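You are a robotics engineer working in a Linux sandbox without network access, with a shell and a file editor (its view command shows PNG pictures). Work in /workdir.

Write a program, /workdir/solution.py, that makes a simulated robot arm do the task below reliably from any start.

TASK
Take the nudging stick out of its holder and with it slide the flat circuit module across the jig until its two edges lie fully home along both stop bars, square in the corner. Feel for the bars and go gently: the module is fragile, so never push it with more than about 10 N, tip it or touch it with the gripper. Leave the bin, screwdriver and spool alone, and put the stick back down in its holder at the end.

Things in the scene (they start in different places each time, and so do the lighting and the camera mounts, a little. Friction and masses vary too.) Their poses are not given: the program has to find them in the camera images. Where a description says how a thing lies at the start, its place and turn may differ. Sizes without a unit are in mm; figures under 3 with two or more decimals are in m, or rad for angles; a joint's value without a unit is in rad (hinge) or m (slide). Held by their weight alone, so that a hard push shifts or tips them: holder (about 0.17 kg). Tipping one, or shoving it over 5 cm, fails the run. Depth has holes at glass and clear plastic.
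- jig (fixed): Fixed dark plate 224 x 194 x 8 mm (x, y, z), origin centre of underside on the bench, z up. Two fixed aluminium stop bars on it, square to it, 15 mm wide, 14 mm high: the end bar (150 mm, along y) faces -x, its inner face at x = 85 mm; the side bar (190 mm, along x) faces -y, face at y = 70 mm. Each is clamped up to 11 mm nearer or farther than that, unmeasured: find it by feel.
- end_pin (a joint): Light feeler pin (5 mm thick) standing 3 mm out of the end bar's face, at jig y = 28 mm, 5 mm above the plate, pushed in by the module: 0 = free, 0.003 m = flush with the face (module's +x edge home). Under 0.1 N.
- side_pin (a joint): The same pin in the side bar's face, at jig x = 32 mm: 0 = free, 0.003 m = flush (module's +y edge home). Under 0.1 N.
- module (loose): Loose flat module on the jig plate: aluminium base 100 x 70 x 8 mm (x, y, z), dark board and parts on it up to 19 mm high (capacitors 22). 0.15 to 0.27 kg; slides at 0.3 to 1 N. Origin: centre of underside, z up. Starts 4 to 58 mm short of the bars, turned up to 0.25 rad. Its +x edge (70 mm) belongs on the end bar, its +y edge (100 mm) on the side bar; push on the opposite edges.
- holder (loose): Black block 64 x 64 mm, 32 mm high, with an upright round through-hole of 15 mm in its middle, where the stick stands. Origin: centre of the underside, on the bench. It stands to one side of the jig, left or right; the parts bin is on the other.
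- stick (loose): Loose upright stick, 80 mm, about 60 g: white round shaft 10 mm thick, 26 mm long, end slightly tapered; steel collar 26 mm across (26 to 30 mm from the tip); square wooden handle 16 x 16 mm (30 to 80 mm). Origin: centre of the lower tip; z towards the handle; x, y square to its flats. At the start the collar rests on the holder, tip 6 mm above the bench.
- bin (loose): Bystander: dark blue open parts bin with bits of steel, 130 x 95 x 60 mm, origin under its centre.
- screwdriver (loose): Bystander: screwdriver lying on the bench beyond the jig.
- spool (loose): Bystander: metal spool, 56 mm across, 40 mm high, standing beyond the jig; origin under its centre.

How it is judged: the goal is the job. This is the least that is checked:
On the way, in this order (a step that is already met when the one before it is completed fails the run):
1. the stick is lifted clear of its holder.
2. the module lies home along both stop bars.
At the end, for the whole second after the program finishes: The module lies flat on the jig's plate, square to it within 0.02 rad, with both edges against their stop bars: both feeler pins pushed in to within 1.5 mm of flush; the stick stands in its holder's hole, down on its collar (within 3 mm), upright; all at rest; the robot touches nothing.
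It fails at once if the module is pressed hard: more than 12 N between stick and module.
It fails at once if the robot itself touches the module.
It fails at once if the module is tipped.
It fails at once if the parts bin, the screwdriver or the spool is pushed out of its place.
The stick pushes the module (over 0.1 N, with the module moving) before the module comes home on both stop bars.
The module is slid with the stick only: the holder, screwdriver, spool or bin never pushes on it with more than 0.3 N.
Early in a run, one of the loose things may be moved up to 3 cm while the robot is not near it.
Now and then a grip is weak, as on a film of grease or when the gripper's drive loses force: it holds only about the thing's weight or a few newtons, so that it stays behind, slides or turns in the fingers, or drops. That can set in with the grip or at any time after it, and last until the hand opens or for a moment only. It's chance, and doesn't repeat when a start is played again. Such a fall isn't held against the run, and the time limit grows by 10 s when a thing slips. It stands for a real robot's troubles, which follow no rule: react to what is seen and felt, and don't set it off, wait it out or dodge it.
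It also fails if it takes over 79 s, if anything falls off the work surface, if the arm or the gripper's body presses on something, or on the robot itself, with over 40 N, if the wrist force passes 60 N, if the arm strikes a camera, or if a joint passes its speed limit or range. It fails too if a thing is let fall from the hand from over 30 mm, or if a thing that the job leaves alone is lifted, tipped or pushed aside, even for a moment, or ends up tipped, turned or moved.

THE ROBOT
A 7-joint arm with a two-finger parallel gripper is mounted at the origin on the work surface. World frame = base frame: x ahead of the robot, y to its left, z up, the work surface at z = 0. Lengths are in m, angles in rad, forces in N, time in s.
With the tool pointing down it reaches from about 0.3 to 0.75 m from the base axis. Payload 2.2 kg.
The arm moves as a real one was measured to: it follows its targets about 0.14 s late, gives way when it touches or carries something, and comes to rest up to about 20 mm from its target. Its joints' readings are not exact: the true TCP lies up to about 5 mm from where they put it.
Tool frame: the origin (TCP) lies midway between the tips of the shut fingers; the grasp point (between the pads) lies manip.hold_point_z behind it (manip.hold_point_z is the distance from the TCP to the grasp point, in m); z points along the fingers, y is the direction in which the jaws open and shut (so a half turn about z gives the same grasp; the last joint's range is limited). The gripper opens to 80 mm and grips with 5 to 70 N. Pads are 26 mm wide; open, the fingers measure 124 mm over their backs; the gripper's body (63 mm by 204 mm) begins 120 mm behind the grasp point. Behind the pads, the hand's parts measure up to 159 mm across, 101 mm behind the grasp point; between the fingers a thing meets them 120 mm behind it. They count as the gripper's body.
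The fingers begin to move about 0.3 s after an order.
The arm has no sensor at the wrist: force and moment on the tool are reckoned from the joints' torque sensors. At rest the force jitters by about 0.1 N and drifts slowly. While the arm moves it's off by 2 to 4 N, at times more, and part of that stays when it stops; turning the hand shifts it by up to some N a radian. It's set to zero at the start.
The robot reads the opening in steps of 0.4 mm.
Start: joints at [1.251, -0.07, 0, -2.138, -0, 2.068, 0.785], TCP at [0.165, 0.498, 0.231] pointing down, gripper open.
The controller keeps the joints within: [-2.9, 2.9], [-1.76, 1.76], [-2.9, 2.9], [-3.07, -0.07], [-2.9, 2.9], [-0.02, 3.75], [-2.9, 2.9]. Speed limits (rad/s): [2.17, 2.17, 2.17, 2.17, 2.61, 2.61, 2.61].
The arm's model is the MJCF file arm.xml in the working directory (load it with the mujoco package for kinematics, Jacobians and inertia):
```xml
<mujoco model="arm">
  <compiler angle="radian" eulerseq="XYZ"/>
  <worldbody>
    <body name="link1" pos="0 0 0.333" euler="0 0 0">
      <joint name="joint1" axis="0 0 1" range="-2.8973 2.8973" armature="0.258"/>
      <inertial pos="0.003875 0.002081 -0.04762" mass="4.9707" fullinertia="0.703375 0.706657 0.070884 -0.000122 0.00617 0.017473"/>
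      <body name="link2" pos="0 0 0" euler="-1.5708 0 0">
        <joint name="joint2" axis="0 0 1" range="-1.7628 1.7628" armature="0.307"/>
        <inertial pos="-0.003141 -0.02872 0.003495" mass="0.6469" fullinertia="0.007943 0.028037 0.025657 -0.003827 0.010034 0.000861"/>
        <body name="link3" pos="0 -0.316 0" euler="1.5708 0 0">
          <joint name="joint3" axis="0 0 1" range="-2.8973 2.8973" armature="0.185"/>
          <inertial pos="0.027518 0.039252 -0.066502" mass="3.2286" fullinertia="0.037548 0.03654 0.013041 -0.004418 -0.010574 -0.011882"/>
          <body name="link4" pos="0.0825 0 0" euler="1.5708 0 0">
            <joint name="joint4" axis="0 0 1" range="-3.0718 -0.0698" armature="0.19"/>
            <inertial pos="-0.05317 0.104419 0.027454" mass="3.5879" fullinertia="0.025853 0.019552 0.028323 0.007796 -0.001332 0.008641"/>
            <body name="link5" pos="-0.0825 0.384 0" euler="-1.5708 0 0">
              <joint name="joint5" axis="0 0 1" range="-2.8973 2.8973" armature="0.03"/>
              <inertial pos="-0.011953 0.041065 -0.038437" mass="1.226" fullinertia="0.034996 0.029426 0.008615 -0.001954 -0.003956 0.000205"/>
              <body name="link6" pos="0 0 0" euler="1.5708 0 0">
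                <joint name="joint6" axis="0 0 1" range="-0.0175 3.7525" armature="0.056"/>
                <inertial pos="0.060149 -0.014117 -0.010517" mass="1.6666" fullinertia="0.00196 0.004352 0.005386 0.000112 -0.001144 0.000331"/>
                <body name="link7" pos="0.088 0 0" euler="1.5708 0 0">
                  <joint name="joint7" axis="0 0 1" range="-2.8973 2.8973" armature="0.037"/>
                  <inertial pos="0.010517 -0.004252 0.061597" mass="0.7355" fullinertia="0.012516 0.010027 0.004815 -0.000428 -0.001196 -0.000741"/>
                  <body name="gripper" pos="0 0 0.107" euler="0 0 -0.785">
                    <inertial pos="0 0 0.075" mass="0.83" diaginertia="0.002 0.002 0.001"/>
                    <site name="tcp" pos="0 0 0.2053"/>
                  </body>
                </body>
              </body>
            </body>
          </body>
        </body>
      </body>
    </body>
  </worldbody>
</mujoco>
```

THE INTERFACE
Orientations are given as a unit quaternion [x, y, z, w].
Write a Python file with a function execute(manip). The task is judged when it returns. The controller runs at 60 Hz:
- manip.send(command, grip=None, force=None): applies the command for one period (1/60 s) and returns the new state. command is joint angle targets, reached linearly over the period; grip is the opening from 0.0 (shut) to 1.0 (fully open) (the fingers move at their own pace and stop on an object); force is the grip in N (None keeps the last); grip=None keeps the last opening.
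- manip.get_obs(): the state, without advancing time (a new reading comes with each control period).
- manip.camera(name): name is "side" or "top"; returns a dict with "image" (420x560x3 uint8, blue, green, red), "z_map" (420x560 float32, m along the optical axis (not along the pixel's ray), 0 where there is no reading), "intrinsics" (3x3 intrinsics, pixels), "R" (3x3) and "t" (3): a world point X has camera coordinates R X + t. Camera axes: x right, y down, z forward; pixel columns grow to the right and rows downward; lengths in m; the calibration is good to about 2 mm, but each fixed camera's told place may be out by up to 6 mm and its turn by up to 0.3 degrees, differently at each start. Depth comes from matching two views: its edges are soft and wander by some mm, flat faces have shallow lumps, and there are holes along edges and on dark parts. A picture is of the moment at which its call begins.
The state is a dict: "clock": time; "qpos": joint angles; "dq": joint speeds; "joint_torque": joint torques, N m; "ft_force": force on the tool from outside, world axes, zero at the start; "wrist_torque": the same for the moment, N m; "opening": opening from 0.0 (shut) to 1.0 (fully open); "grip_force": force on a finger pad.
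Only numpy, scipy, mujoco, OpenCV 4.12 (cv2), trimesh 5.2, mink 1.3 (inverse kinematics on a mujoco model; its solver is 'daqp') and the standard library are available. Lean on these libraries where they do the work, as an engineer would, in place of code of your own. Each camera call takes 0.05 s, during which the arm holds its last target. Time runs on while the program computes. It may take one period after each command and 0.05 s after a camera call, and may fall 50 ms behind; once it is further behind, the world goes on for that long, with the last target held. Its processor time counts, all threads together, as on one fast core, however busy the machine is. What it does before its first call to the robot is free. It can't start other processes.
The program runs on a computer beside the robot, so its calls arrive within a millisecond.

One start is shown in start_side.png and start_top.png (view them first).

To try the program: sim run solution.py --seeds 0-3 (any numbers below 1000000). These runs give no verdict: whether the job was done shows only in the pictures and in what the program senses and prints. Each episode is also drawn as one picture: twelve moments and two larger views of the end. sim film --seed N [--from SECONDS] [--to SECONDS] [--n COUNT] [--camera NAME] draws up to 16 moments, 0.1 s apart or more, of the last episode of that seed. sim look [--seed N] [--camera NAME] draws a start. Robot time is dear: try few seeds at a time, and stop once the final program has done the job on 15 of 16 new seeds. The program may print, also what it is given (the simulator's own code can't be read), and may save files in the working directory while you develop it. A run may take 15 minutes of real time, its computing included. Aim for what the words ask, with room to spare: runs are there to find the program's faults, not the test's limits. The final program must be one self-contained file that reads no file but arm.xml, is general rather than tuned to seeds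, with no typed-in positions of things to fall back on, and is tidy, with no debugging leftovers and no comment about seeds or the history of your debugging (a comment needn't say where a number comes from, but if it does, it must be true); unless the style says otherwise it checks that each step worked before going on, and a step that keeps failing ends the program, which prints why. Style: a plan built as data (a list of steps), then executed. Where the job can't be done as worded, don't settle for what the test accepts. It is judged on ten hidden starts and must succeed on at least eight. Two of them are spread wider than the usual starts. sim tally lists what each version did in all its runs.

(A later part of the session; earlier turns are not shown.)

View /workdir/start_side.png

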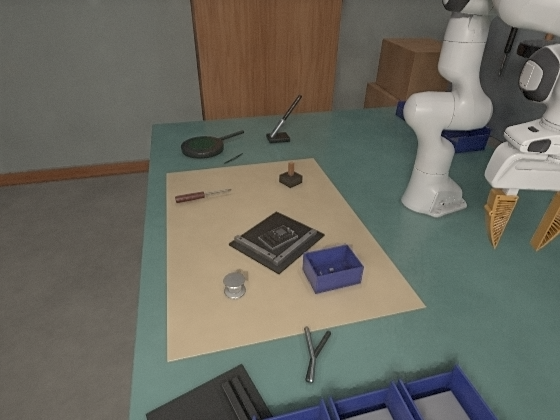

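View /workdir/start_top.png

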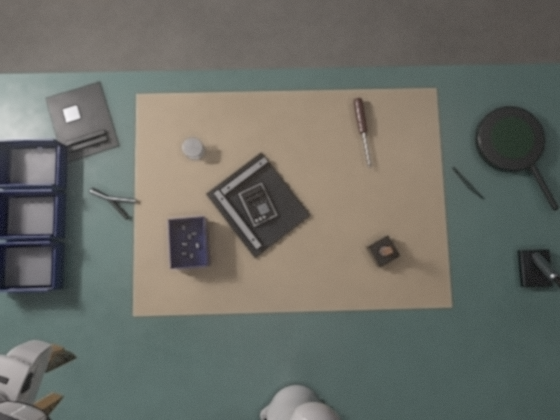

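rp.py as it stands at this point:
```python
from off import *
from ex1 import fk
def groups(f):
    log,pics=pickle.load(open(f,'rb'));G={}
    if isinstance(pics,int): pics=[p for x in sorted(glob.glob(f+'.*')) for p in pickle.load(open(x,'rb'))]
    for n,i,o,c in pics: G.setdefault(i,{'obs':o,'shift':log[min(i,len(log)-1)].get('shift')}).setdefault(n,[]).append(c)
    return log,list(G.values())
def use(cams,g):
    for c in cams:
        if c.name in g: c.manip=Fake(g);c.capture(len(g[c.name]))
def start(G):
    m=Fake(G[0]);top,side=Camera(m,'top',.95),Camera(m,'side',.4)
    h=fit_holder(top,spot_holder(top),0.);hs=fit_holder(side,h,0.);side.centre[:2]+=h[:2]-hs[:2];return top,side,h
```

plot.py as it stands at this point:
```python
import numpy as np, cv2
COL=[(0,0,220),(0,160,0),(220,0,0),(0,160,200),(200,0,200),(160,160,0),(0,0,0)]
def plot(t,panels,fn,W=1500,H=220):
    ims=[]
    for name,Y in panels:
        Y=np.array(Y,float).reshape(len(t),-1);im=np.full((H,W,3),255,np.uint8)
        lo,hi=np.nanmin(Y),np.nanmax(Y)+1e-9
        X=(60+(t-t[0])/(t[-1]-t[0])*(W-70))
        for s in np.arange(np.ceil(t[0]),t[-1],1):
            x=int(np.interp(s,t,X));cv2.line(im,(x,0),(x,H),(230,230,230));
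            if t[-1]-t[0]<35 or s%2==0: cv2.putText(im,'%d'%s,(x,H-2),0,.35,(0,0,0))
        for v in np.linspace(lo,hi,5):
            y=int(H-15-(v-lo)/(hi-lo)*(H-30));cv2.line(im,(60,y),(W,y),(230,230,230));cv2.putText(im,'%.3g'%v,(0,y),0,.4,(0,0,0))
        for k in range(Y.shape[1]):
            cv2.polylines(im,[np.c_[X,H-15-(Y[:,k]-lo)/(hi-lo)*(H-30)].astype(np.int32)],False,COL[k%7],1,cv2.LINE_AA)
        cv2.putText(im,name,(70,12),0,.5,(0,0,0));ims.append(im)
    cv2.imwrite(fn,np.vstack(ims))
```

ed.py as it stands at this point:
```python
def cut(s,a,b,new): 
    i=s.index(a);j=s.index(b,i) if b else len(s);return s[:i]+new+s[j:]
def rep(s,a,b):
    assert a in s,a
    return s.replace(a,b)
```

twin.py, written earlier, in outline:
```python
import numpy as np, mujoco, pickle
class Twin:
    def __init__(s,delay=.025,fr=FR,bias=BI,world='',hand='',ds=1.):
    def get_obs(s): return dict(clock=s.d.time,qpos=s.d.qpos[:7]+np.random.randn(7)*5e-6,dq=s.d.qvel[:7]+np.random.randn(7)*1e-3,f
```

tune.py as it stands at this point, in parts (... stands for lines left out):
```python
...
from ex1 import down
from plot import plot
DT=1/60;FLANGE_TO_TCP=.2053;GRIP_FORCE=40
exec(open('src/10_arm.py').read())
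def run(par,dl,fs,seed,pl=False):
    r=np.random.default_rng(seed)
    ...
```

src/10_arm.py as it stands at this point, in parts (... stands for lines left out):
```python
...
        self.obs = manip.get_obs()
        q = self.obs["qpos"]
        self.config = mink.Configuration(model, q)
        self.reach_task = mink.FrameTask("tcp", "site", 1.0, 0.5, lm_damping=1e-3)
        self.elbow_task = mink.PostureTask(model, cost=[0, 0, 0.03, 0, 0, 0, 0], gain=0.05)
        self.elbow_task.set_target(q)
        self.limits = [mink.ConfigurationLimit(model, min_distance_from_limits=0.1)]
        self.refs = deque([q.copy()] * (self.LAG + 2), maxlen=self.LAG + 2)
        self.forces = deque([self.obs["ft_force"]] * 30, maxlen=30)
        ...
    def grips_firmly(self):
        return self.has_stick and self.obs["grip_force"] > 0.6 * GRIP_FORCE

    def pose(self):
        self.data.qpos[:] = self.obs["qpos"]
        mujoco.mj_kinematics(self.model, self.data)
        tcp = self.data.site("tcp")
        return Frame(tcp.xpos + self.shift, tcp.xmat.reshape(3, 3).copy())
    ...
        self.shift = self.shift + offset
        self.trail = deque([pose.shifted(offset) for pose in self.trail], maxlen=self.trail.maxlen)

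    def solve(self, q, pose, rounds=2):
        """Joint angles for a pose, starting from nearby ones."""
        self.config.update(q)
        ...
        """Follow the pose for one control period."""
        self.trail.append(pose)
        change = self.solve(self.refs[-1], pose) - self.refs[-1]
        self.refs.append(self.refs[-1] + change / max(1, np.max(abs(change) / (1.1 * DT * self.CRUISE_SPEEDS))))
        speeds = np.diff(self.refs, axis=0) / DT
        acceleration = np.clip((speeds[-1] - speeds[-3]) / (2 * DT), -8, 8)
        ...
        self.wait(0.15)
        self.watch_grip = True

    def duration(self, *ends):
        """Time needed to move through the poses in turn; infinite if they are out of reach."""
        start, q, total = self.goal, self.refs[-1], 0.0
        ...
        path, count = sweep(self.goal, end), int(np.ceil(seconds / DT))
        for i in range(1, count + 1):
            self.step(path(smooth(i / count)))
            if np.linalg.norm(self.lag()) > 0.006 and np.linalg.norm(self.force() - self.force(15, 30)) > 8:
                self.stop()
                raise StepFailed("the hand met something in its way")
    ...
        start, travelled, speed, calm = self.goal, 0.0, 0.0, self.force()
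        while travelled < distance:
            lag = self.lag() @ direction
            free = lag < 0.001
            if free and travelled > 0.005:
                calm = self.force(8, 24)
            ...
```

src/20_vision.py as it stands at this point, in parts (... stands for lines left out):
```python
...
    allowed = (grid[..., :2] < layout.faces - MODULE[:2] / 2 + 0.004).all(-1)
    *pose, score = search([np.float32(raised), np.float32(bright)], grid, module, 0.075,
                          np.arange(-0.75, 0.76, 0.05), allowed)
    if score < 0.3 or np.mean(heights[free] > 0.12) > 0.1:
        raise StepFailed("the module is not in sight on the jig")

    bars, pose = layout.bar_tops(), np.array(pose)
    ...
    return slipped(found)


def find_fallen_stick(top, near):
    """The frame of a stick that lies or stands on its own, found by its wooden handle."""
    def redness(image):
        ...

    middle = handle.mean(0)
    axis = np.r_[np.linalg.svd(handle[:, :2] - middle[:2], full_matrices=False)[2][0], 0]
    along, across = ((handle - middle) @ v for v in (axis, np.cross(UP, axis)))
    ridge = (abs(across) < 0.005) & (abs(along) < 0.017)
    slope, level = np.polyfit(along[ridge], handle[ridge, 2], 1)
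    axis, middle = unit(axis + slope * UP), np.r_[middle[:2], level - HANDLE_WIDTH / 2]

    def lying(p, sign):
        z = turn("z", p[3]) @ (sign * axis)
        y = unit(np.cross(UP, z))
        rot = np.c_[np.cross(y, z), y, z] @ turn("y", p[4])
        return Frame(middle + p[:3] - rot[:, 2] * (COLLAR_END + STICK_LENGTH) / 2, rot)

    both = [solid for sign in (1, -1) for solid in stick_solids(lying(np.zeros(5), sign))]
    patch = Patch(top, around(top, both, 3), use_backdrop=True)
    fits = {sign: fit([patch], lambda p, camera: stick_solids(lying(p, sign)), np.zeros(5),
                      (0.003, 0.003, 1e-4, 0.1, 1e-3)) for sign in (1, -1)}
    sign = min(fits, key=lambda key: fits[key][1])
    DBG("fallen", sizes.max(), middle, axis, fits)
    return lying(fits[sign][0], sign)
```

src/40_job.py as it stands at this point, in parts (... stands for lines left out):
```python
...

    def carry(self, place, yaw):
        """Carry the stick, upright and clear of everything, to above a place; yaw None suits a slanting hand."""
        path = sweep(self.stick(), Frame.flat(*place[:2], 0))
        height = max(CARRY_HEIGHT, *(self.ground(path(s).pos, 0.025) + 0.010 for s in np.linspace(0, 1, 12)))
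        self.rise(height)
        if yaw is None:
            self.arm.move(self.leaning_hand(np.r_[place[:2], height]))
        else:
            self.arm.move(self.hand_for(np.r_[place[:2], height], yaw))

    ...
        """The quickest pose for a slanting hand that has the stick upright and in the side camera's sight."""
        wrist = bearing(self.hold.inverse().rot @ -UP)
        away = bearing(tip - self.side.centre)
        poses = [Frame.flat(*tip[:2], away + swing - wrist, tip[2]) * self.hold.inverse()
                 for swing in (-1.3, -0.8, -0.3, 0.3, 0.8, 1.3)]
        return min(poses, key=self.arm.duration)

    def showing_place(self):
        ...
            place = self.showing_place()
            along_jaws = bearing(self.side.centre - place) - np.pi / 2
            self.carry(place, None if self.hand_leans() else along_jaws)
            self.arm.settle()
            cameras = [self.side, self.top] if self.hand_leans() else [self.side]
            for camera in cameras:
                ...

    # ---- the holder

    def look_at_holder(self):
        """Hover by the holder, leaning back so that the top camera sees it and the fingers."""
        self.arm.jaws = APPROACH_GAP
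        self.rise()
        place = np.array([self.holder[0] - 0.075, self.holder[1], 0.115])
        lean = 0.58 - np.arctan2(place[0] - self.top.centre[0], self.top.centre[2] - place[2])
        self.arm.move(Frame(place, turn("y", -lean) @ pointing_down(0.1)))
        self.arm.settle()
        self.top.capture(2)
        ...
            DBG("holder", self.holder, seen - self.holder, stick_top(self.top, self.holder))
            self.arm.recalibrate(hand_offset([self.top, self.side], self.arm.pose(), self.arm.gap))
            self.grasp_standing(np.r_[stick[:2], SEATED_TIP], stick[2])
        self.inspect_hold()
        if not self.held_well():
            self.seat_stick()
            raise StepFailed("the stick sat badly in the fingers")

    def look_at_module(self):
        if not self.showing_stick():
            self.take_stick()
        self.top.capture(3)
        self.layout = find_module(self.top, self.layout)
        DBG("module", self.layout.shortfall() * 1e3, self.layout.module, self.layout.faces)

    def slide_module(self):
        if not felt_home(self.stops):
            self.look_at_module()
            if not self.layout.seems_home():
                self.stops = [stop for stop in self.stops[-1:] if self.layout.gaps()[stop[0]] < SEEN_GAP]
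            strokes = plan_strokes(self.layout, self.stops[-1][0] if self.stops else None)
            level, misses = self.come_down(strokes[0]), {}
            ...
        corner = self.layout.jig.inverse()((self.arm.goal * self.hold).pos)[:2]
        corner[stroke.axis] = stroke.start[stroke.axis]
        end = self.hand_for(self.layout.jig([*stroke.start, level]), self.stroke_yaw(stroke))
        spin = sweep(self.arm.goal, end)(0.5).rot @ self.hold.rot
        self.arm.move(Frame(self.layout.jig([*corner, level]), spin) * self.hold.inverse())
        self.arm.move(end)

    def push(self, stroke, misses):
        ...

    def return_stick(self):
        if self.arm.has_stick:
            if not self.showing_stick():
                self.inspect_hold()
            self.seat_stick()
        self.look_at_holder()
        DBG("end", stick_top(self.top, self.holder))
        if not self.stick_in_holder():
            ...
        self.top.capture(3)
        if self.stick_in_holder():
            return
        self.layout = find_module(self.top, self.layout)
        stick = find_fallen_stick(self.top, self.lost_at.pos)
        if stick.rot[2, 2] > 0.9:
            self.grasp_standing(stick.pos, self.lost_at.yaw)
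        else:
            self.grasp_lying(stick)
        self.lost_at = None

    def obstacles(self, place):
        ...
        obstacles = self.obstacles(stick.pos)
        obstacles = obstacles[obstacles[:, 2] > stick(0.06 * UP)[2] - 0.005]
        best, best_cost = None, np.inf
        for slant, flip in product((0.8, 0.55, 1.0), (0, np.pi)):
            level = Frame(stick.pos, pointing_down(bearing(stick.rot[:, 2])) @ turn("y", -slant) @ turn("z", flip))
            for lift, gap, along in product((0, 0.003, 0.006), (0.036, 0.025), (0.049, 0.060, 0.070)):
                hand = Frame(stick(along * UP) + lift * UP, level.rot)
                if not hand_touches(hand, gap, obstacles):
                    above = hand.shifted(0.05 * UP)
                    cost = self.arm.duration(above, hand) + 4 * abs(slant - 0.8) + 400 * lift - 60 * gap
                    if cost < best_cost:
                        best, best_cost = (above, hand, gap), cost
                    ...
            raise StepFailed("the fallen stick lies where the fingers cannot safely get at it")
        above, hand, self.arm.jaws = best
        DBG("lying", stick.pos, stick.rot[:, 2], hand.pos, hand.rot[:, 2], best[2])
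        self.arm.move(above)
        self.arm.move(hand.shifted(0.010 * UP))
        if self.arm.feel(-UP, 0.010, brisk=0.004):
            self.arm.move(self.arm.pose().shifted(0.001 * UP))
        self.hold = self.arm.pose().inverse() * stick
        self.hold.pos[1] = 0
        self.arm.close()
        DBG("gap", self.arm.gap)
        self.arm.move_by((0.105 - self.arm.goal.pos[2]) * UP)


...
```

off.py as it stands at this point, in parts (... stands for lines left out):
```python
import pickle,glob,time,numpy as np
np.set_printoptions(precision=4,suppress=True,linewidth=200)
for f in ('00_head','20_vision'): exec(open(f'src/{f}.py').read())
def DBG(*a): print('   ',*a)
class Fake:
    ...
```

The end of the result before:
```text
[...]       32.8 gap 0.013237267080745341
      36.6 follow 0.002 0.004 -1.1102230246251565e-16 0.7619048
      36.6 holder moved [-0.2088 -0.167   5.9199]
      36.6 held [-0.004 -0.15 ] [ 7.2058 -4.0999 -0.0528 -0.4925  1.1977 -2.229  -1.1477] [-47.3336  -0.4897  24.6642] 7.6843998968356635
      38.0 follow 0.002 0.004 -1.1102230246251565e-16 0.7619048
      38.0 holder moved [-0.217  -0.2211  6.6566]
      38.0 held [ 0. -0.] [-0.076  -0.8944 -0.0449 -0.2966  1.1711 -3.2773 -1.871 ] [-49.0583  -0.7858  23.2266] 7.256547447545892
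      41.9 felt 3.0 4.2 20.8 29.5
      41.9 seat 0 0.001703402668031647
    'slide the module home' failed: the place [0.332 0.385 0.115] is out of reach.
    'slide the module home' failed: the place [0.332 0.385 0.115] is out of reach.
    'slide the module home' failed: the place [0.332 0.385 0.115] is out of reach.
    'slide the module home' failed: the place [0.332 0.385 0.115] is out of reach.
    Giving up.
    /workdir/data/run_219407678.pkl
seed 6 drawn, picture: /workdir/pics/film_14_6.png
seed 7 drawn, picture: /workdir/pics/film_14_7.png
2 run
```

```bash
cd /workdir; sim film --seed 6 --from 13 --to 39 --n 16; cat > a16.py <<'E'
from rp import *
from plot import plot
import sys
rows=[];ims=[]
for f,cs in (('data/run_219402662.pkl',[.41,.05,0]),('data/run_219407678.pkl',[.55,.3,0])):
    log,G=groups(f);top,side,h=start(G);t=np.array([l['clock'] for l in log])
    plot(t,[('q',[l['qpos'] for l in log]),('dq',[l['dq'] for l in log])],'data/q.png',H=250);ims.append(cv2.imread('data/q.png'))
    for g in G[1:]:
        if 'side' not in g:
            use([top],g);st=find_fallen_stick(top,np.array(cs));rows.append(np.vstack([draw(top,[],25,400,st([0,0,.04])),draw(top,stick_solids(st),25,400,st([0,0,.04]))]))
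cv2.imwrite('data/p.png',np.hstack(rows));cv2.imwrite('data/q.png',np.vstack(ims))
E
python a16.py; ls pics
```

View /workdir/data/p.png

View /workdir/data/q.png

View /workdir/pics/film_14_6.png

```text
picture: /workdir/pics/part_0_6.png
    holder 1.4435487
    fallen 55 [0.3952 0.0321 0.0075] [-0.6301 -0.7718 -0.0849] {1: (array([ 0.0024, -0.0004,  0.    ,  0.0232,  0.0001]), np.float64(13.238408795420295)), -1: (array([ 0.0001, -0.0048,  0.    ,  0.0973, -0.0002]), np.float64(18.843155428832763))}
    holder 1.3136027
    fallen 89 [0.5652 0.3005 0.005 ] [-0.9958  0.0906  0.0149] {1: (array([-0.0006,  0.0021,  0.    , -0.084 ,  0.0001]), np.float64(20.94117362340473)), -1: (array([-0.0015,  0.0015,  0.    , -0.0904, -0.0002]), np.float64(18.114652613282107))}
    fallen 96 [0.5613 0.2938 0.0057] [-0.9477  0.319   0.0076] {1: (array([-0.0014,  0.0022, -0.    , -0.0805, -0.    ]), np.float64(20.765014986761027)), -1: (array([ 0.0014,  0.001 ,  0.    , -0.0729,  0.    ]), np.float64(17.955626928327778))}
film_10_3.png
film_10_4.png
film_10_5.png
film_12_3.png
film_12_5.png
film_14_6.png
film_14_7.png
film_5_0.png
film_7_1.png
film_7_2.png
part_0_6.png
```

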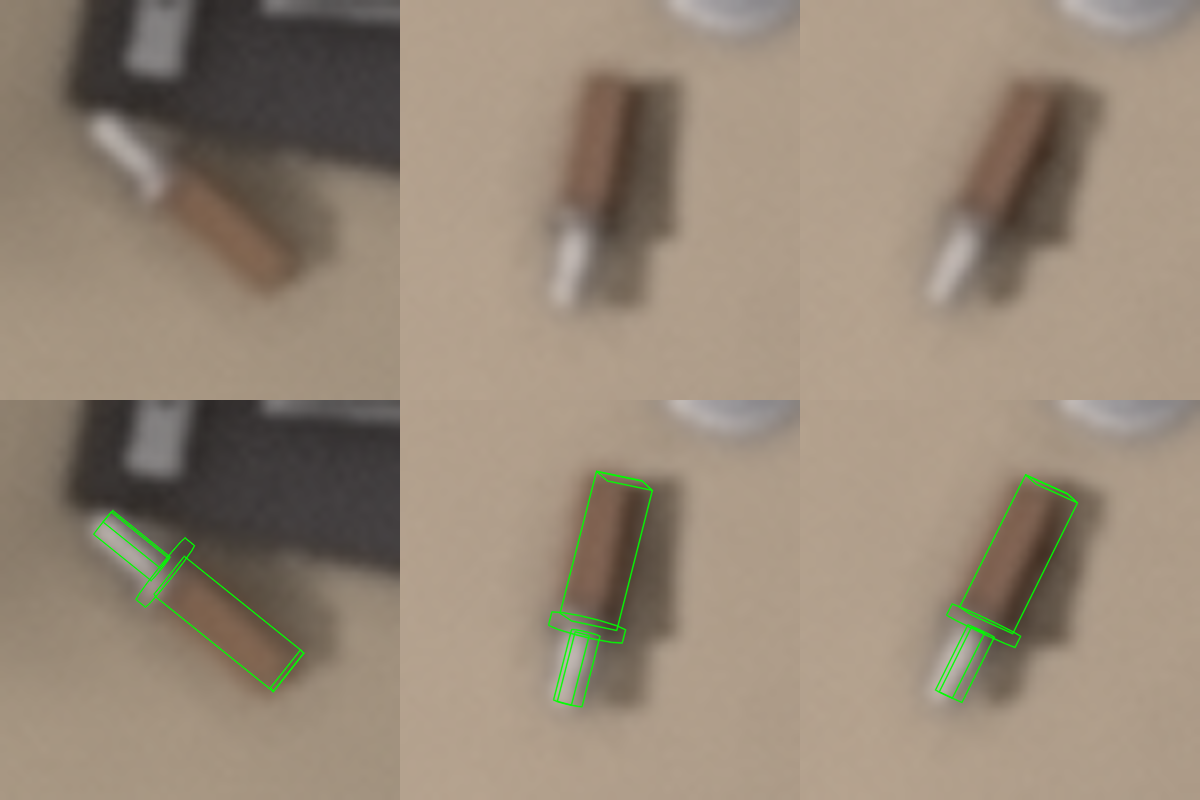

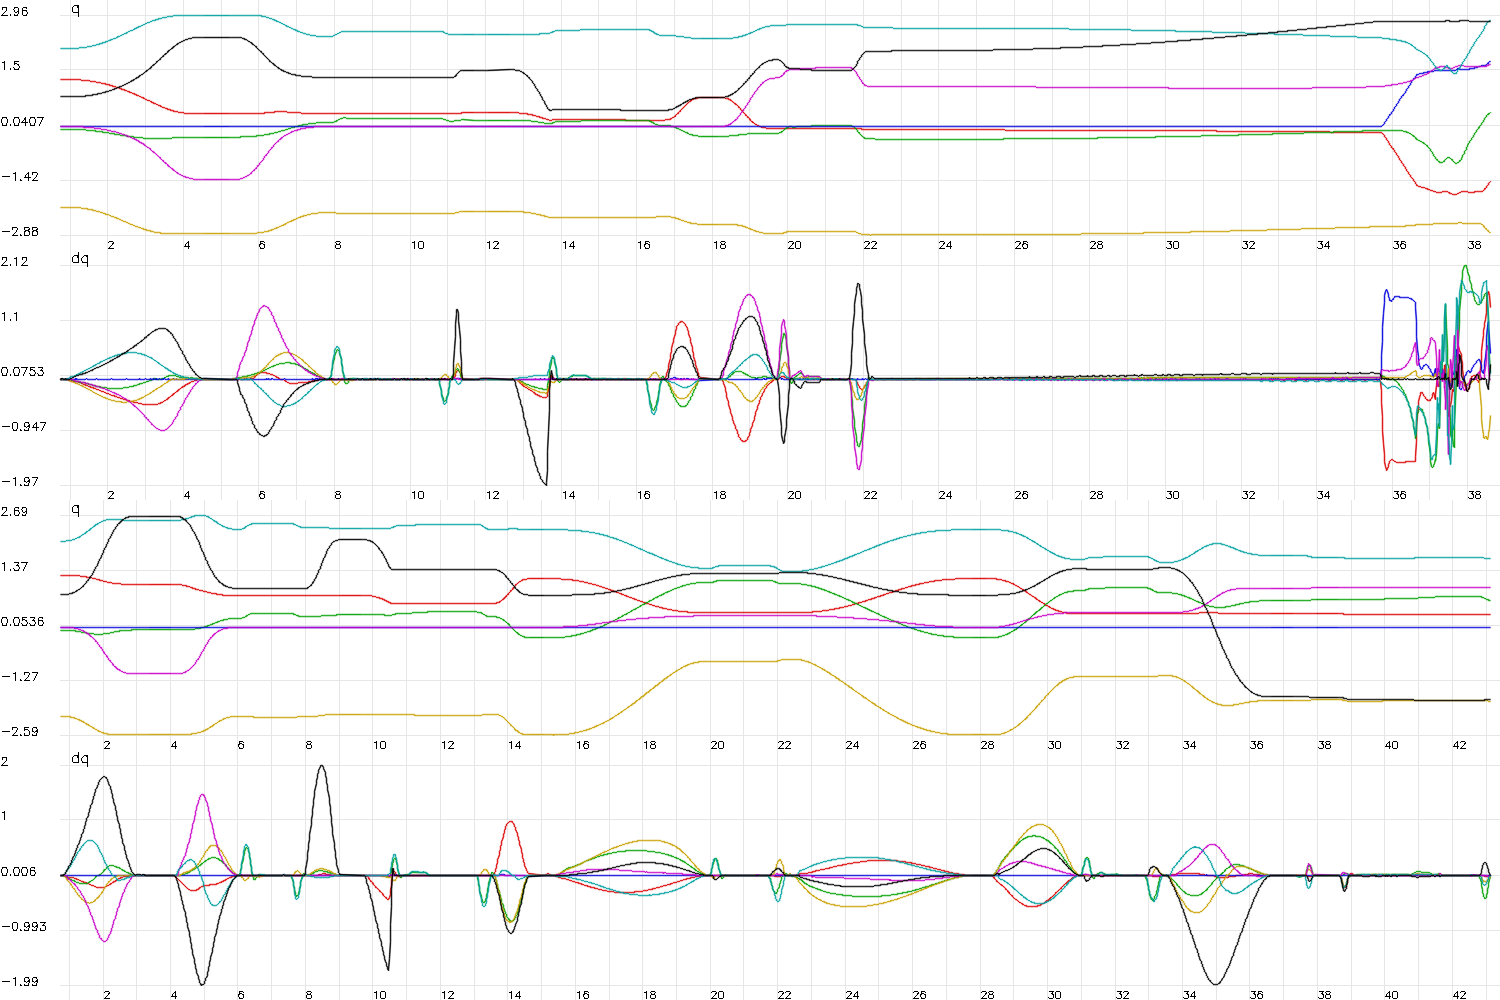

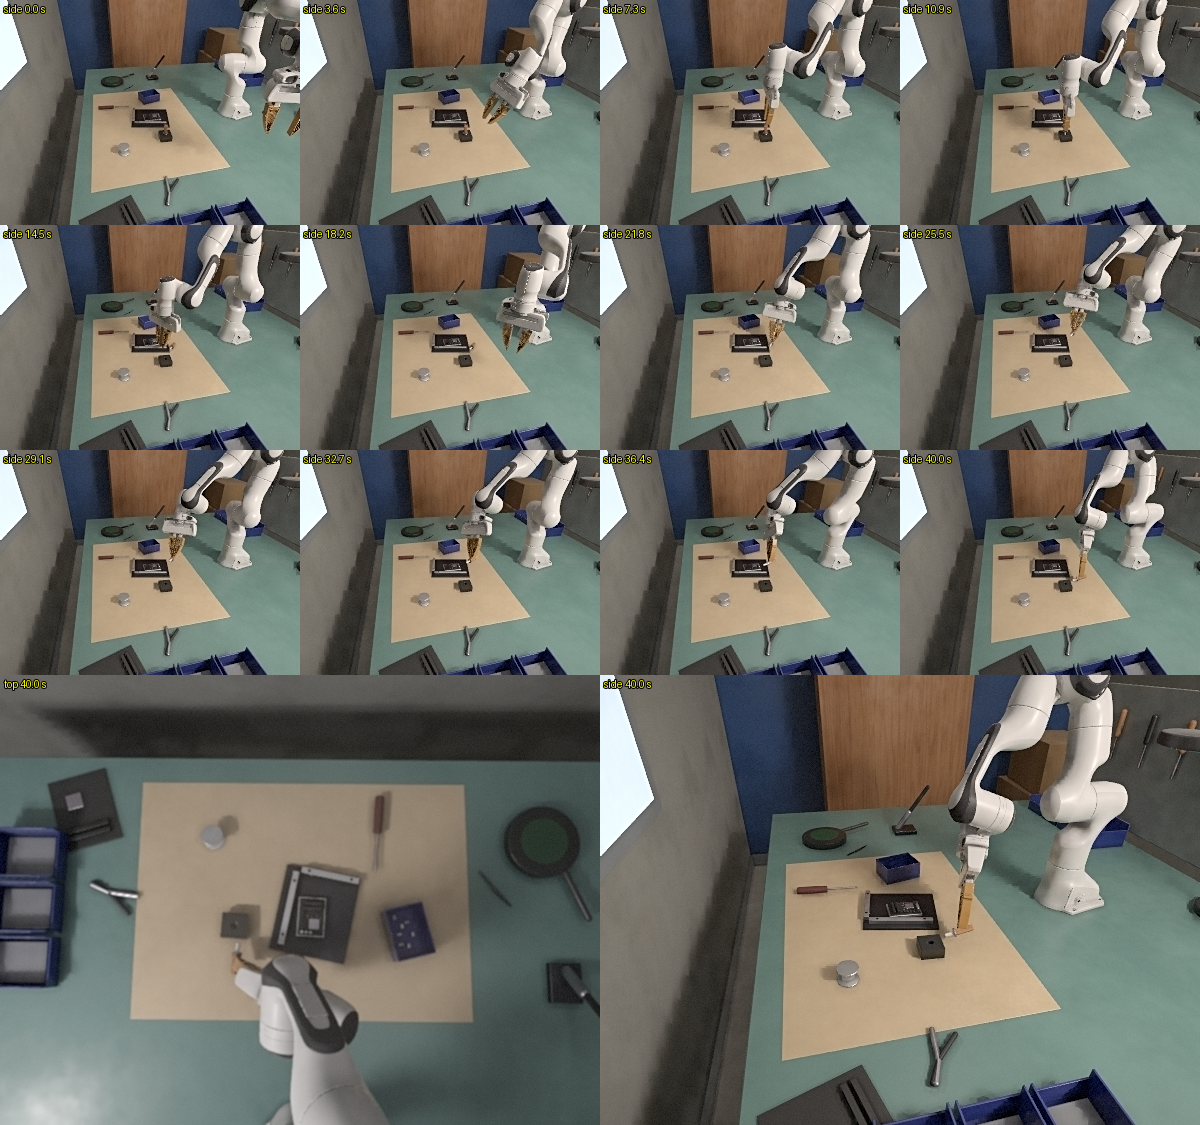

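```bash
cd /workdir; python - <<'E'
from ed import *
s=open('src/00_head.py').read()
s=cut(s,"def sweep",None,'''def swing(start, end, share):
    """The point a share of the way from start to end, going round the robot's base."""
    a, b = (np.array([np.hypot(*point[:2]), bearing(point), point[2]]) for point in (start, end))
    radius, angle, z = a + share * (b - a)
    return np.array([radius * np.cos(angle), radius * np.sin(angle), z])


''')
open('src/00_head.py','w').write(s)

s=open('src/10_arm.py').read()
s=rep(s,'''1.0, 0.5, lm_damping=1e-3)''','''position_cost=1.0, orientation_cost=0.3)''')
s=rep(s,"cost=[0, 0, 0.03, 0, 0, 0, 0], gain=0.05)","cost=[0, 0, 5, 0, 0, 0, 0])")
s=rep(s,"[mink.ConfigurationLimit(model, min_distance_from_limits=0.1)]","""[mink.ConfigurationLimit(model, min_distance_from_limits=0.12),
                       mink.VelocityLimit(model, {f"joint{i}": 0.4 for i in range(1, 8)})]  # rad per round of IK""")
s=rep(s,'''    def pose(self):
        self.data.qpos[:] = self.obs["qpos"]
''','''    def pose(self, q=None):
        """The TCP's pose for the given joint angles, or else as it is now."""
        self.data.qpos[:] = self.obs["qpos"] if q is None else q
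''')
s=cut(s,"    def solve(self","        self.refs.append",'''    def solve(self, q, pose, rounds, damping):
        """Joint angles nearer to the pose than q, and the error that is left."""
        self.config.update(q)
        self.reach_task.set_target(
            mink.SE3.from_rotation_and_translation(mink.SO3.from_matrix(pose.rot), pose.pos - self.shift))
        for _ in range(rounds):
            change = mink.solve_ik(self.config, [self.reach_task, self.elbow_task], 1.0, "daqp",
                                   damping=damping, limits=self.limits)
            self.config.integrate_inplace(change, 1.0)
            if max(abs(change)) < 1e-4:
                break
        return self.config.q, np.linalg.norm(self.reach_task.compute_error(self.config))

    def reach(self, pose):
        """Joint angles for the pose, or None if it is out of reach."""
        facing = bearing(pose.pos)
        roll = wrap(facing - bearing(pose.rot[:, 1]) - np.pi / 4, 2 * np.pi)
        upright = np.array([facing, 0.2, 0, -2.0, 0, 2.2, np.clip(roll, -2.7, 2.7)])
        nearby = Rotation.from_matrix(pose.rot @ self.goal.rot.T).magnitude() < 0.3
        for seed in (self.refs[-1], upright) if nearby else (upright,):
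            q, error = self.solve(seed, pose, rounds=20, damping=1e-5)
            if error < 5e-4:
                return q
        return None

    def duration(self, pose, q):
        length = np.linalg.norm(pose.pos - self.goal.pos)
        sweep = np.max(abs(q - self.refs[-1]) / self.CRUISE_SPEEDS)
        return max(0.3, 1.9 * np.sqrt(length), 3.0 * length, 1.9 * sweep, 1.2 * np.sqrt(sweep))

    def cost(self, pose):
        """Seconds to get to the pose, and more if the arm would be stretched, folded or straight-wristed there."""
        q = self.reach(pose)
        if q is None:
            return np.inf
        strain = np.maximum([q[3] + 1.2, 4 * (-2.75 - q[3]), q[5] - 2.8, abs(q[6]) - 2.5], 0)
        return self.duration(pose, q) + 6 * strain.sum()

    def step(self, pose, seed=None, learn=True):
        """Follow the pose for one control period."""
        self.trail.append(pose)
        change = self.solve(self.refs[-1] if seed is None else seed, pose, rounds=2, damping=5e-4)[0] - self.refs[-1]
''')
s=cut(s,"    def duration(self, *ends)","            if np.linalg.norm(self.lag()) > 0.006",'''    def move(self, end):
        """The TCP swings round the base while the wrist turns evenly, which keeps it clear of its limits."""
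        start, first, last = self.goal, self.refs[-1], self.reach(end)
        if last is None:
            raise StepFailed(f"the place {end.pos.round(3)} is out of reach")
        count = int(np.ceil(self.duration(end, last) / DT))
        for share in smooth(np.arange(1, count + 1) / count):
            q = first + share * (last - first)
            self.step(Frame(swing(start.pos, end.pos, share), self.pose(q).rot), seed=q)
''')
s=rep(s,"free = lag < 0.001","free = lag < (0.001 if travelled > 0.003 else 0.003)")
open('src/10_arm.py','w').write(s)

s=open('src/20_vision.py').read()
s=rep(s,'''    if score < 0.3 or np.mean(heights[free] > 0.12) > 0.1:
''','''    hidden = np.mean(heights[np.linalg.norm(grid[..., :2] - pose[:2], axis=-1) < 0.06] > 0.12)
    if score < 0.3 or hidden > 0.05 or np.mean(heights[free] > 0.12) > 0.25:
''')
s=rep(s,"def find_fallen_stick(top, near):",'def find_fallen_stick(top, near, ground):')
s=cut(s,"    along, across = ((handle","    def lying","""    middle[2] = height - 0.005

""")
s=cut(s,"    def lying",None,'''    def lying(p, sign):
        """Resting on its collar and the end of its handle."""
        heading, centre = turn("z", p[2]) @ (sign * axis), middle + [p[0], p[1], 0]
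        collar, end = centre - 0.027 * heading, centre + 0.025 * heading
        collar[2], end[2] = rests[sign]
        z = unit(end - collar)
        y = unit(np.cross(UP, z))
        return Frame(end - STICK_LENGTH * z, np.c_[np.cross(y, z), y, z])

    rests = {}
    for sign in (1, -1):
        rest = np.array([ground(middle - 0.027 * sign * axis) + COLLAR_RADIUS,
                         ground(middle + 0.022 * sign * axis) + HANDLE_WIDTH / 2]) - 0.001
        rests[sign] = rest + np.clip(rest.mean(), middle[2] - 0.004, middle[2] + 0.004) - rest.mean()
    both = [solid for sign in rests for solid in stick_solids(lying(np.zeros(3), sign))]
    patch = Patch(top, around(top, both, 3), use_backdrop=True)
    fits = {sign: fit([patch], lambda p, camera: stick_solids(lying(p, sign)), np.zeros(3), (0.003, 0.003, 0.1))
            for sign in rests}
    sign = min(fits, key=lambda key: fits[key][1])
    DBG("fallen", sizes.max(), middle, axis, fits, rests)
    return lying(fits[sign][0], sign)


''')
open('src/20_vision.py','w').write(s)

s=open('src/40_job.py').read()
s=rep(s,'''        path = sweep(self.stick(), Frame.flat(*place[:2], 0))
        height = max(CARRY_HEIGHT, *(self.ground(path(s).pos, 0.025) + 0.010 for s in np.linspace(0, 1, 12)))
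''','''        path = [swing(self.stick().pos, place, share) for share in np.linspace(0, 1, 12)]
        height = max(CARRY_HEIGHT, *(self.ground(point, 0.025) + 0.010 for point in path))
''')
s=rep(s,'''            self.arm.move(self.leaning_hand(np.r_[place[:2], height]))
''','''            hand = self.leaning_hand(np.r_[place[:2], height])
            if np.linalg.norm(hand.pos - self.arm.goal.pos) > 0.03:
                self.arm.move(hand.shifted(0.03 * UP))
            self.arm.move(hand)
''')
s=rep(s,'''away + swing - wrist''','away + aside - wrist').replace("for swing in (-1.3, -0.8, -0.3, 0.3, 0.8, 1.3)]","for aside in np.arange(-1.6, 1.61, 0.4)]")
s=rep(s,"        return min(poses, key=self.arm.duration)","""        obstacles = self.obstacles(tip)
        return min(poses, key=lambda hand: np.inf if hand_touches(hand, HANDLE_WIDTH, obstacles) else self.arm.cost(hand))""")
s=cut(s,"        place = np.array([self.holder[0] - 0.075","        self.arm.settle()",'''        self.arm.move(self.hover_pose())
''')
s=rep(s,"    def look_at_holder(self):\n        \"\"\"Hover by the holder, leaning back so that the top camera sees it and the fingers.\"\"\"\n",'''    def hover_pose(self):
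        """Beside the holder, leaning back so that the top camera sees both it and the fingers."""
        facing = Frame.flat(*self.holder[:2], 0.6 * bearing(self.holder))
        outboard = np.sign(bearing(self.holder) - bearing(self.layout.jig.pos))
        poses = []
        for back, aside in ((0.075, 0), (0.05, 0.075), (0.015, 0.11)):
            place = facing([-back, aside * outboard, 0.115])
            sight = facing.rot.T @ (self.top.centre - place)
            lean = 0.48 + np.arctan2(-sight[0], sight[2])
            poses.append((Frame(place, facing.rot @ turn("y", -lean) @ pointing_down(0)), 20 * aside))
        return min(poses, key=lambda option: self.arm.cost(option[0]) + option[1])[0]

    def look_at_holder(self):
''')
s=rep(s,'''        self.inspect_hold()
        if not self.held_well():
            self.seat_stick()
            raise''','''        if not self.showing_stick():
            self.inspect_hold()
        if not self.held_well():
            self.seat_stick()
            raise''')
s=rep(s,'''        self.layout = find_module(self.top, self.layout)
        DBG("module"''','''        try:
            self.layout = find_module(self.top, self.layout)
        except StepFailed:  # the arm may be hiding it
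            place = self.showing_place()
            self.carry(place + 0.1 * unit(place - self.layout.jig.pos), self.stick().yaw)
            self.top.capture(3)
            self.layout = find_module(self.top, self.layout)
        DBG("module"''')
s=rep(s,'''        spin = sweep(self.arm.goal, end)(0.5).rot @ self.hold.rot
        self.arm.move(Frame(self.layout.jig([*corner, level]), spin) * self.hold.inverse())
''','''        halfway = ((self.arm.goal * self.hold).yaw + (end * self.hold).yaw) / 2
        self.arm.move(self.hand_for(self.layout.jig([*corner, level]), halfway))
''')
s=rep(s,"find_fallen_stick(self.top, self.lost_at.pos)","find_fallen_stick(self.top, self.lost_at.pos, lambda place: self.ground(place, 0.005))")
s=rep(s,"product((0.8, 0.55, 1.0), (0, np.pi))","product((0.8, 0.55, 0.35, 1.0, 1.15), (0, np.pi))")
s=rep(s,"cost = self.arm.duration(above, hand) + 4 * abs(slant - 0.8) + 400 * lift - 60 * gap","""cost = (max(self.arm.cost(above), self.arm.cost(hand))
                            + 4 * abs(slant - 0.8) + 400 * lift - 60 * gap)""")
s=rep(s,"above = hand.shifted(0.05 * UP)","above = hand.shifted((0.085 - hand.pos[2]) * UP)")
s=rep(s,"self.arm.move_by((0.105 - self.arm.goal.pos[2]) * UP)","self.arm.move(above)")
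s=rep(s,"        self.arm.move(hand.shifted(0.010 * UP))\n","        self.arm.move(hand.shifted(0.010 * UP))\n        self.arm.settle()\n")
open('src/40_job.py','w').write(s)
E
cat > kin.py <<'E'
import sys,time
for f in ('00_head','10_arm','20_vision','30_push','40_job'): exec(open(f'src/{f}.py').read())
from twin import Twin
from types import SimpleNamespace as NS
np.set_printoptions(precision=2,suppress=True,linewidth=200)
def DBG(*a):pass
class W(Twin):
    g=1.;vmax=0;low=1
    def send(s,c,grip=None,force=None):
        s.g=max(grip,.18);o=super().send(c);s.vmax=max(s.vmax,np.max(abs(o['dq'])/([2.17]*4+[2.61]*3)))
        if s.job and s.track:s.low=min(s.low,s.job.stick().pos[2])
        return o
    def get_obs(s):return dict(super().get_obs(),opening=s.g)
def trial(seed):
    r=np.random.default_rng(seed);w=W(.028);w.job=None;w.track=False;j=Job.__new__(Job);j.arm=a=Arm(w,mujoco.MjModel.from_xml_path('arm.xml'));w.job=j
    j.top=NS(centre=np.array([.39,.02,1.19]));j.side=NS(centre=np.array([.77,.95,.68]));j.hold=SQUARE_HOLD
    jig=Frame.flat(r.uniform(.45,.65),r.uniform(-.12,.12),r.uniform(-1,1));j.layout=Layout(jig,BAR_FACES,np.zeros(3))
    j.holder=np.array([r.uniform(.36,.58),jig.pos[1]+r.choice([-1,1])*r.uniform(.22,.36),0.]);g=np.mgrid[0:1:.01,-.6:.6:.01].reshape(2,-1).T;j.terrain=cKDTree(g),g[:,0]*0
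    out='%2d holder %s '%(seed,j.holder[:2])
    try:
        t=time.process_time();h=j.hover_pose();a.move(h);out+='hover %s q %s t %.1f'%(h.pos[:2]-j.holder[:2],a.refs[-1][3:],w.d.time)
        j.grasp_standing(np.r_[j.holder[:2],.006],r.uniform(0,2));a.watch_grip=False;a.jaws=.04
        p=jig.pos+r.uniform()*(np.r_[j.holder[:2],0]-jig.pos)*.6+[-.08,0,.012];p[:2]+=r.normal(size=2)*.02
        b=bearing(p)+.6;a.move_by(.1*UP);a.move(Frame(np.array([.42*np.cos(b),.42*np.sin(b),.14]),pointing_down(b)));t0=w.d.time
        st=Frame(p,turn('z',r.uniform(0,6.28))@turn('y',1.65));j.layout.module[:2]=.1;j.grasp_lying(st);out+=' | pick q %s'%a.refs[-1][3:]
        w.track=True;j.carry(j.showing_place(),None);w.track=False;out+=' show q %s lean %.2f low %.0f'%(a.refs[-1][3:],np.arccos(-a.goal.rot[2,2]),w.low*1e3)
        a.feel(-UP,.03,.03);a.open_to(.03);j.rise();a.move(j.hover_pose());out+=' T %.1f'%(w.d.time-t0)
    except StepFailed as e: out+=' FAIL %s'%e
    return out+' v %.2f'%w.vmax
if __name__=='__main__':
    from multiprocessing import Pool
    print('\n'.join(Pool(4).map(trial,range(40))))
E
OMP_NUM_THREADS=1 python kin.py
```

```text
 0 holder [ 0.36 -0.4 ] hover [-0.07  0.04] q [-2.78  1.43  2.97 -0.92] t 2.8 | pick q [-1.48  0.28  1.43  1.1 ] show q [-2.5   1.44  2.37 -1.62] lean 0.85 low 43 T 9.1 v 0.78
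 1 holder [ 0.57 -0.17] hover [-0.06 -0.07] q [-2.51  1.68  3.05 -1.02] t 2.5 | pick q [-2.19  0.79  1.96  1.43] show q [-2.08  1.06  2.1  -1.55] lean 0.85 low 41 T 9.5 v 0.76
 2 holder [ 0.38 -0.37] hover [-0.08 -0.04] q [-2.66  1.35  2.88 -0.96] t 3.0 FAIL the fallen stick lies where the fingers cannot safely get at it v 0.71
 3 holder [ 0.49 -0.34] hover [-0.07  0.03] q [-2.61  1.68  3.04 -1.04] t 2.6 FAIL the fallen stick lies where the fingers cannot safely get at it v 0.76
 4 holder [ 0.38 -0.27] hover [-0.05 -0.1 ] q [-2.73  1.25  2.89 -0.86] t 2.8 | pick q [-1.57  0.21  1.66  1.12] show q [-2.25  0.99  1.79 -1.88] lean 1.10 low 43 T 9.8 v 0.75
 5 holder [0.42 0.35] hover [-0.07 -0.03] q [-2.78 -1.41  3.03  2.37] t 1.5 | pick q [-2.57  1.52  2.46  1.53] show q [-2.25  1.16  2.18 -1.58] lean 0.85 low 42 T 12.4 v 0.85
 6 holder [ 0.44 -0.35] hover [-0.07  0.03] q [-2.72  1.55  3.03 -0.93] t 2.6 | pick q [-1.26 -0.22  1.32  0.52] show q [-2.27  1.15  2.18 -1.6 ] lean 0.85 low 43 T 9.1 v 0.76
 7 holder [ 0.41 -0.25] hover [-0.05 -0.1 ] q [-2.7   1.3   2.92 -0.86] t 2.7 | pick q [-2.76 -1.12  2.22  0.16] show q [-2.06  0.69  1.8  -1.78] lean 0.85 low 43 T 8.5 v 0.70
 8 holder [0.53 0.39] hover [-0.07 -0.03] q [-2.42 -1.73  3.01  2.67] t 1.8 | pick q [-1.62 -0.5   1.6   0.25] show q [-1.7   0.97  2.   -1.43] lean 0.85 low 42 T 11.2 v 0.85
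 9 holder [0.53 0.3 ] hover [-0.07 -0.02] q [-2.57 -1.7   3.08  2.57] t 1.8 | pick q [-2.83 -2.23  2.73  0.25] show q [-1.3   0.65  1.55 -1.61] lean 0.85 low 42 T 13.8 v 0.84
10 holder [0.39 0.17] hover [-0.04  0.1 ] q [-2.88 -1.06  2.94  2.16] t 1.3 | pick q [-1.93  0.53  1.73  1.29] show q [-2.64  1.21  2.21 -1.72] lean 0.85 low 43 T 12.1 v 0.84
11 holder [ 0.37 -0.35] hover [-0.08 -0.05] q [-2.73  1.29  2.89 -0.91] t 3.0 FAIL the fallen stick lies where the fingers cannot safely get at it v 0.70
12 holder [0.4  0.36] hover [-0.08  0.05] q [-2.64 -1.32  2.9   2.47] t 1.6 | pick q [-1.43  0.14  1.38  0.95] show q [-2.33  1.24  2.24 -1.59] lean 0.85 low 42 T 12.2 v 0.82
13 holder [ 0.42 -0.27] hover [-0.05 -0.1 ] q [-2.65  1.35  2.91 -0.91] t 2.7 | pick q [-1.99 -0.78  1.92  0.08] show q [-1.66  0.46  1.54 -1.89] lean 0.85 low 43 T 8.6 v 0.79
14 holder [ 0.55 -0.33] hover [-0.07  0.02] q [-2.47  1.82  3.05 -1.14] t 2.6 | pick q [-1.55  0.59  1.65  1.44] show q [-2.05  1.16  2.2  -1.48] lean 0.85 low 42 T 9.5 v 0.76
15 holder [ 0.37 -0.16] hover [-0.04 -0.1 ] q [-2.95  0.99  2.92 -0.55] t 2.6 | pick q [-2.2   0.68  1.89  1.34] show q [-2.67  1.08  2.14 -1.76] lean 0.85 low 43 T 9.7 v 0.81
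16 holder [ 0.44 -0.24] hover [-0.05 -0.1 ] q [-2.65  1.37  2.94 -0.9 ] t 2.6 | pick q [-2.15 -0.68  1.88  0.21] show q [-2.31  0.98  2.05 -1.69] lean 0.85 low 43 T 7.8 v 0.71
17 holder [ 0.44 -0.36] hover [-0.07  0.03] q [-2.71  1.56  3.03 -0.95] t 2.6 | pick q [-2.45 -1.05  2.17  0.1 ] show q [-1.56  0.6   1.59 -1.73] lean 0.85 low 43 T 8.6 v 0.76
18 holder [0.38 0.35] hover [-0.08  0.05] q [-2.7  -1.26  2.89  2.43] t 1.6 | pick q [-2.09 -0.71  1.88  0.17] show q [-2.13  0.92  1.99 -1.65] lean 0.85 low 43 T 10.7 v 0.83
19 holder [ 0.37 -0.22] hover [-0.05 -0.1 ] q [-2.84  1.14  2.91 -0.72] t 2.7 | pick q [-1.6   0.2   1.46  1.01] show q [-2.52  0.99  2.07 -1.75] lean 0.85 low 43 T 9.3 v 0.80
20 holder [ 0.47 -0.24] hover [-0.07 -0.06] q [-2.69  1.43  2.99 -0.87] t 2.5 | pick q [-2.64  0.98  2.13  1.38] show q [-2.47  1.36  2.31 -1.62] lean 0.85 low 41 T 9.6 v 0.76
21 holder [ 0.38 -0.33] hover [-0.08 -0.05] q [-2.74  1.29  2.9  -0.88] t 2.9 | pick q [-1.71 -0.55  1.67  0.21] show q [-1.84  0.59  1.68 -1.8 ] lean 0.85 low 43 T 8.9 v 0.71
22 holder [ 0.5  -0.43] hover [-0.07  0.03] q [-2.42  1.75  2.98 -1.17] t 2.9 | pick q [-2.37  0.99  2.13  1.48] show q [-2.14  1.4   2.4  -1.46] lean 0.85 low 41 T 9.1 v 0.76
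23 holder [ 0.39 -0.31] hover [-0.06 -0.1 ] q [-2.64  1.32  2.88 -0.93] t 2.9 | pick q [-2.77 -1.37  2.82 -0.44] show q [-1.33  0.49  1.21 -1.92] lean 1.10 low 42 T 9.8 v 0.73
24 holder [ 0.47 -0.32] hover [-0.07  0.03] q [-2.69  1.61  3.06 -0.95] t 2.5 | pick q [-2.5   0.84  2.04  1.36] show q [-2.27  1.19  2.21 -1.58] lean 0.85 low 41 T 9.4 v 0.76
25 holder [ 0.44 -0.37] hover [-0.07  0.03] q [-2.68  1.58  3.02 -0.98] t 2.6 | pick q [-1.71  0.46  1.61  1.27] show q [-2.21  1.12  2.15 -1.58] lean 0.85 low 42 T 9.3 v 0.76
26 holder [0.52 0.23] hover [-0.07 -0.02] q [-2.7  -1.59  3.13  2.4 ] t 1.7 | pick q [-2.9   0.19  3.04  0.54] show q [-2.06  1.33  1.75  1.28] lean 1.30 low 42 T 10.1 v 0.83
27 holder [ 0.43 -0.38] hover [-0.07  0.03] q [-2.69  1.57  3.01 -0.98] t 2.6 | pick q [-2.85 -2.14  2.7   0.21] show q [-1.5   0.58  1.56 -1.73] lean 0.85 low 42 T 11.0 v 0.76
28 holder [ 0.37 -0.17] hover [-0.04 -0.1 ] q [-2.94  1.    2.92 -0.57] t 2.6 | pick q [-2.75 -1.31  1.93  0.5 ] show q [-2.55  0.61  2.22 -1.56] lean 0.50 low 43 T 8.5 v 0.76
29 holder [0.42 0.22] hover [-0.05  0.1 ] q [-2.72 -1.25  2.94  2.36] t 1.5 | pick q [-2.32  0.63  1.89  1.28] show q [-2.56  1.31  2.27 -1.67] lean 0.85 low 43 T 12.3 v 0.84
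30 holder [ 0.49 -0.36] hover [-0.07  0.03] q [-2.58  1.7   3.03 -1.07] t 2.6 | pick q [-2.36 -0.75  1.97  0.22] show q [-1.34  0.61  1.53 -1.66] lean 0.85 low 42 T 8.7 v 0.77
31 holder [ 0.46 -0.33] hover [-0.07  0.03] q [-2.7   1.6   3.05 -0.95] t 2.5 | pick q [-2.46  1.41  2.42  1.57] show q [-2.27  1.18  2.2  -1.58] lean 0.85 low 42 T 9.5 v 0.76
32 holder [0.43 0.37] hover [-0.07 -0.03] q [-2.7  -1.49  3.01  2.47] t 1.6 | pick q [-2.49 -0.71  1.97  0.28] show q [-1.88  0.86  1.91 -1.59] lean 0.85 low 42 T 10.6 v 0.85
33 holder [0.42 0.29] hover [-0.07  0.05] q [-2.76 -1.25  2.94  2.35] t 1.5 | pick q [-1.9  -0.57  1.74  0.24] show q [-2.31  1.05  2.1  -1.62] lean 0.85 low 43 T 10.8 v 0.83
34 holder [ 0.5  -0.24] hover [-0.07  0.02] q [-2.72  1.62  3.12 -0.86] t 2.3 | pick q [-1.54  0.14  1.42  0.94] show q [-2.39  1.35  2.31 -1.59] lean 0.85 low 42 T 9.0 v 0.77
35 holder [ 0.57 -0.23] hover [-0.07  0.02] q [-2.53  1.86  3.12 -1.1 ] t 2.4 | pick q [-1.62  0.41  1.55  1.23] show q [-2.23  1.33  2.33 -1.52] lean 0.85 low 42 T 9.1 v 0.76
36 holder [0.45 0.27] hover [-0.07  0.06] q [-2.72 -1.32  2.97  2.38] t 1.5 | pick q [-2.51 -0.8   2.02  0.24] show q [-1.84  0.7   1.76 -1.7 ] lean 0.85 low 43 T 10.7 v 0.84
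37 holder [ 0.51 -0.24] hover [-0.07  0.02] q [-2.68  1.67  3.12 -0.92] t 2.4 | pick q [-1.49  0.49  1.55  1.34] show q [-2.36  1.34  2.31 -1.58] lean 0.85 low 43 T 9.5 v 0.77
38 holder [ 0.5  -0.29] hover [-0.07  0.02] q [-2.67  1.66  3.09 -0.96] t 2.5 | pick q [-1.87 -0.48  1.68  0.31] show q [-2.    0.92  1.97 -1.6 ] lean 0.85 low 43 T 8.4 v 0.76
39 holder [0.43 0.34] hover [-0.07 -0.03] q [-2.78 -1.41  3.04  2.36] t 1.5 | pick q [-2.29  0.77  1.96  1.38] show q [-2.24  1.13  2.17 -1.58] lean 0.85 low 42 T 12.2 v 0.85
```

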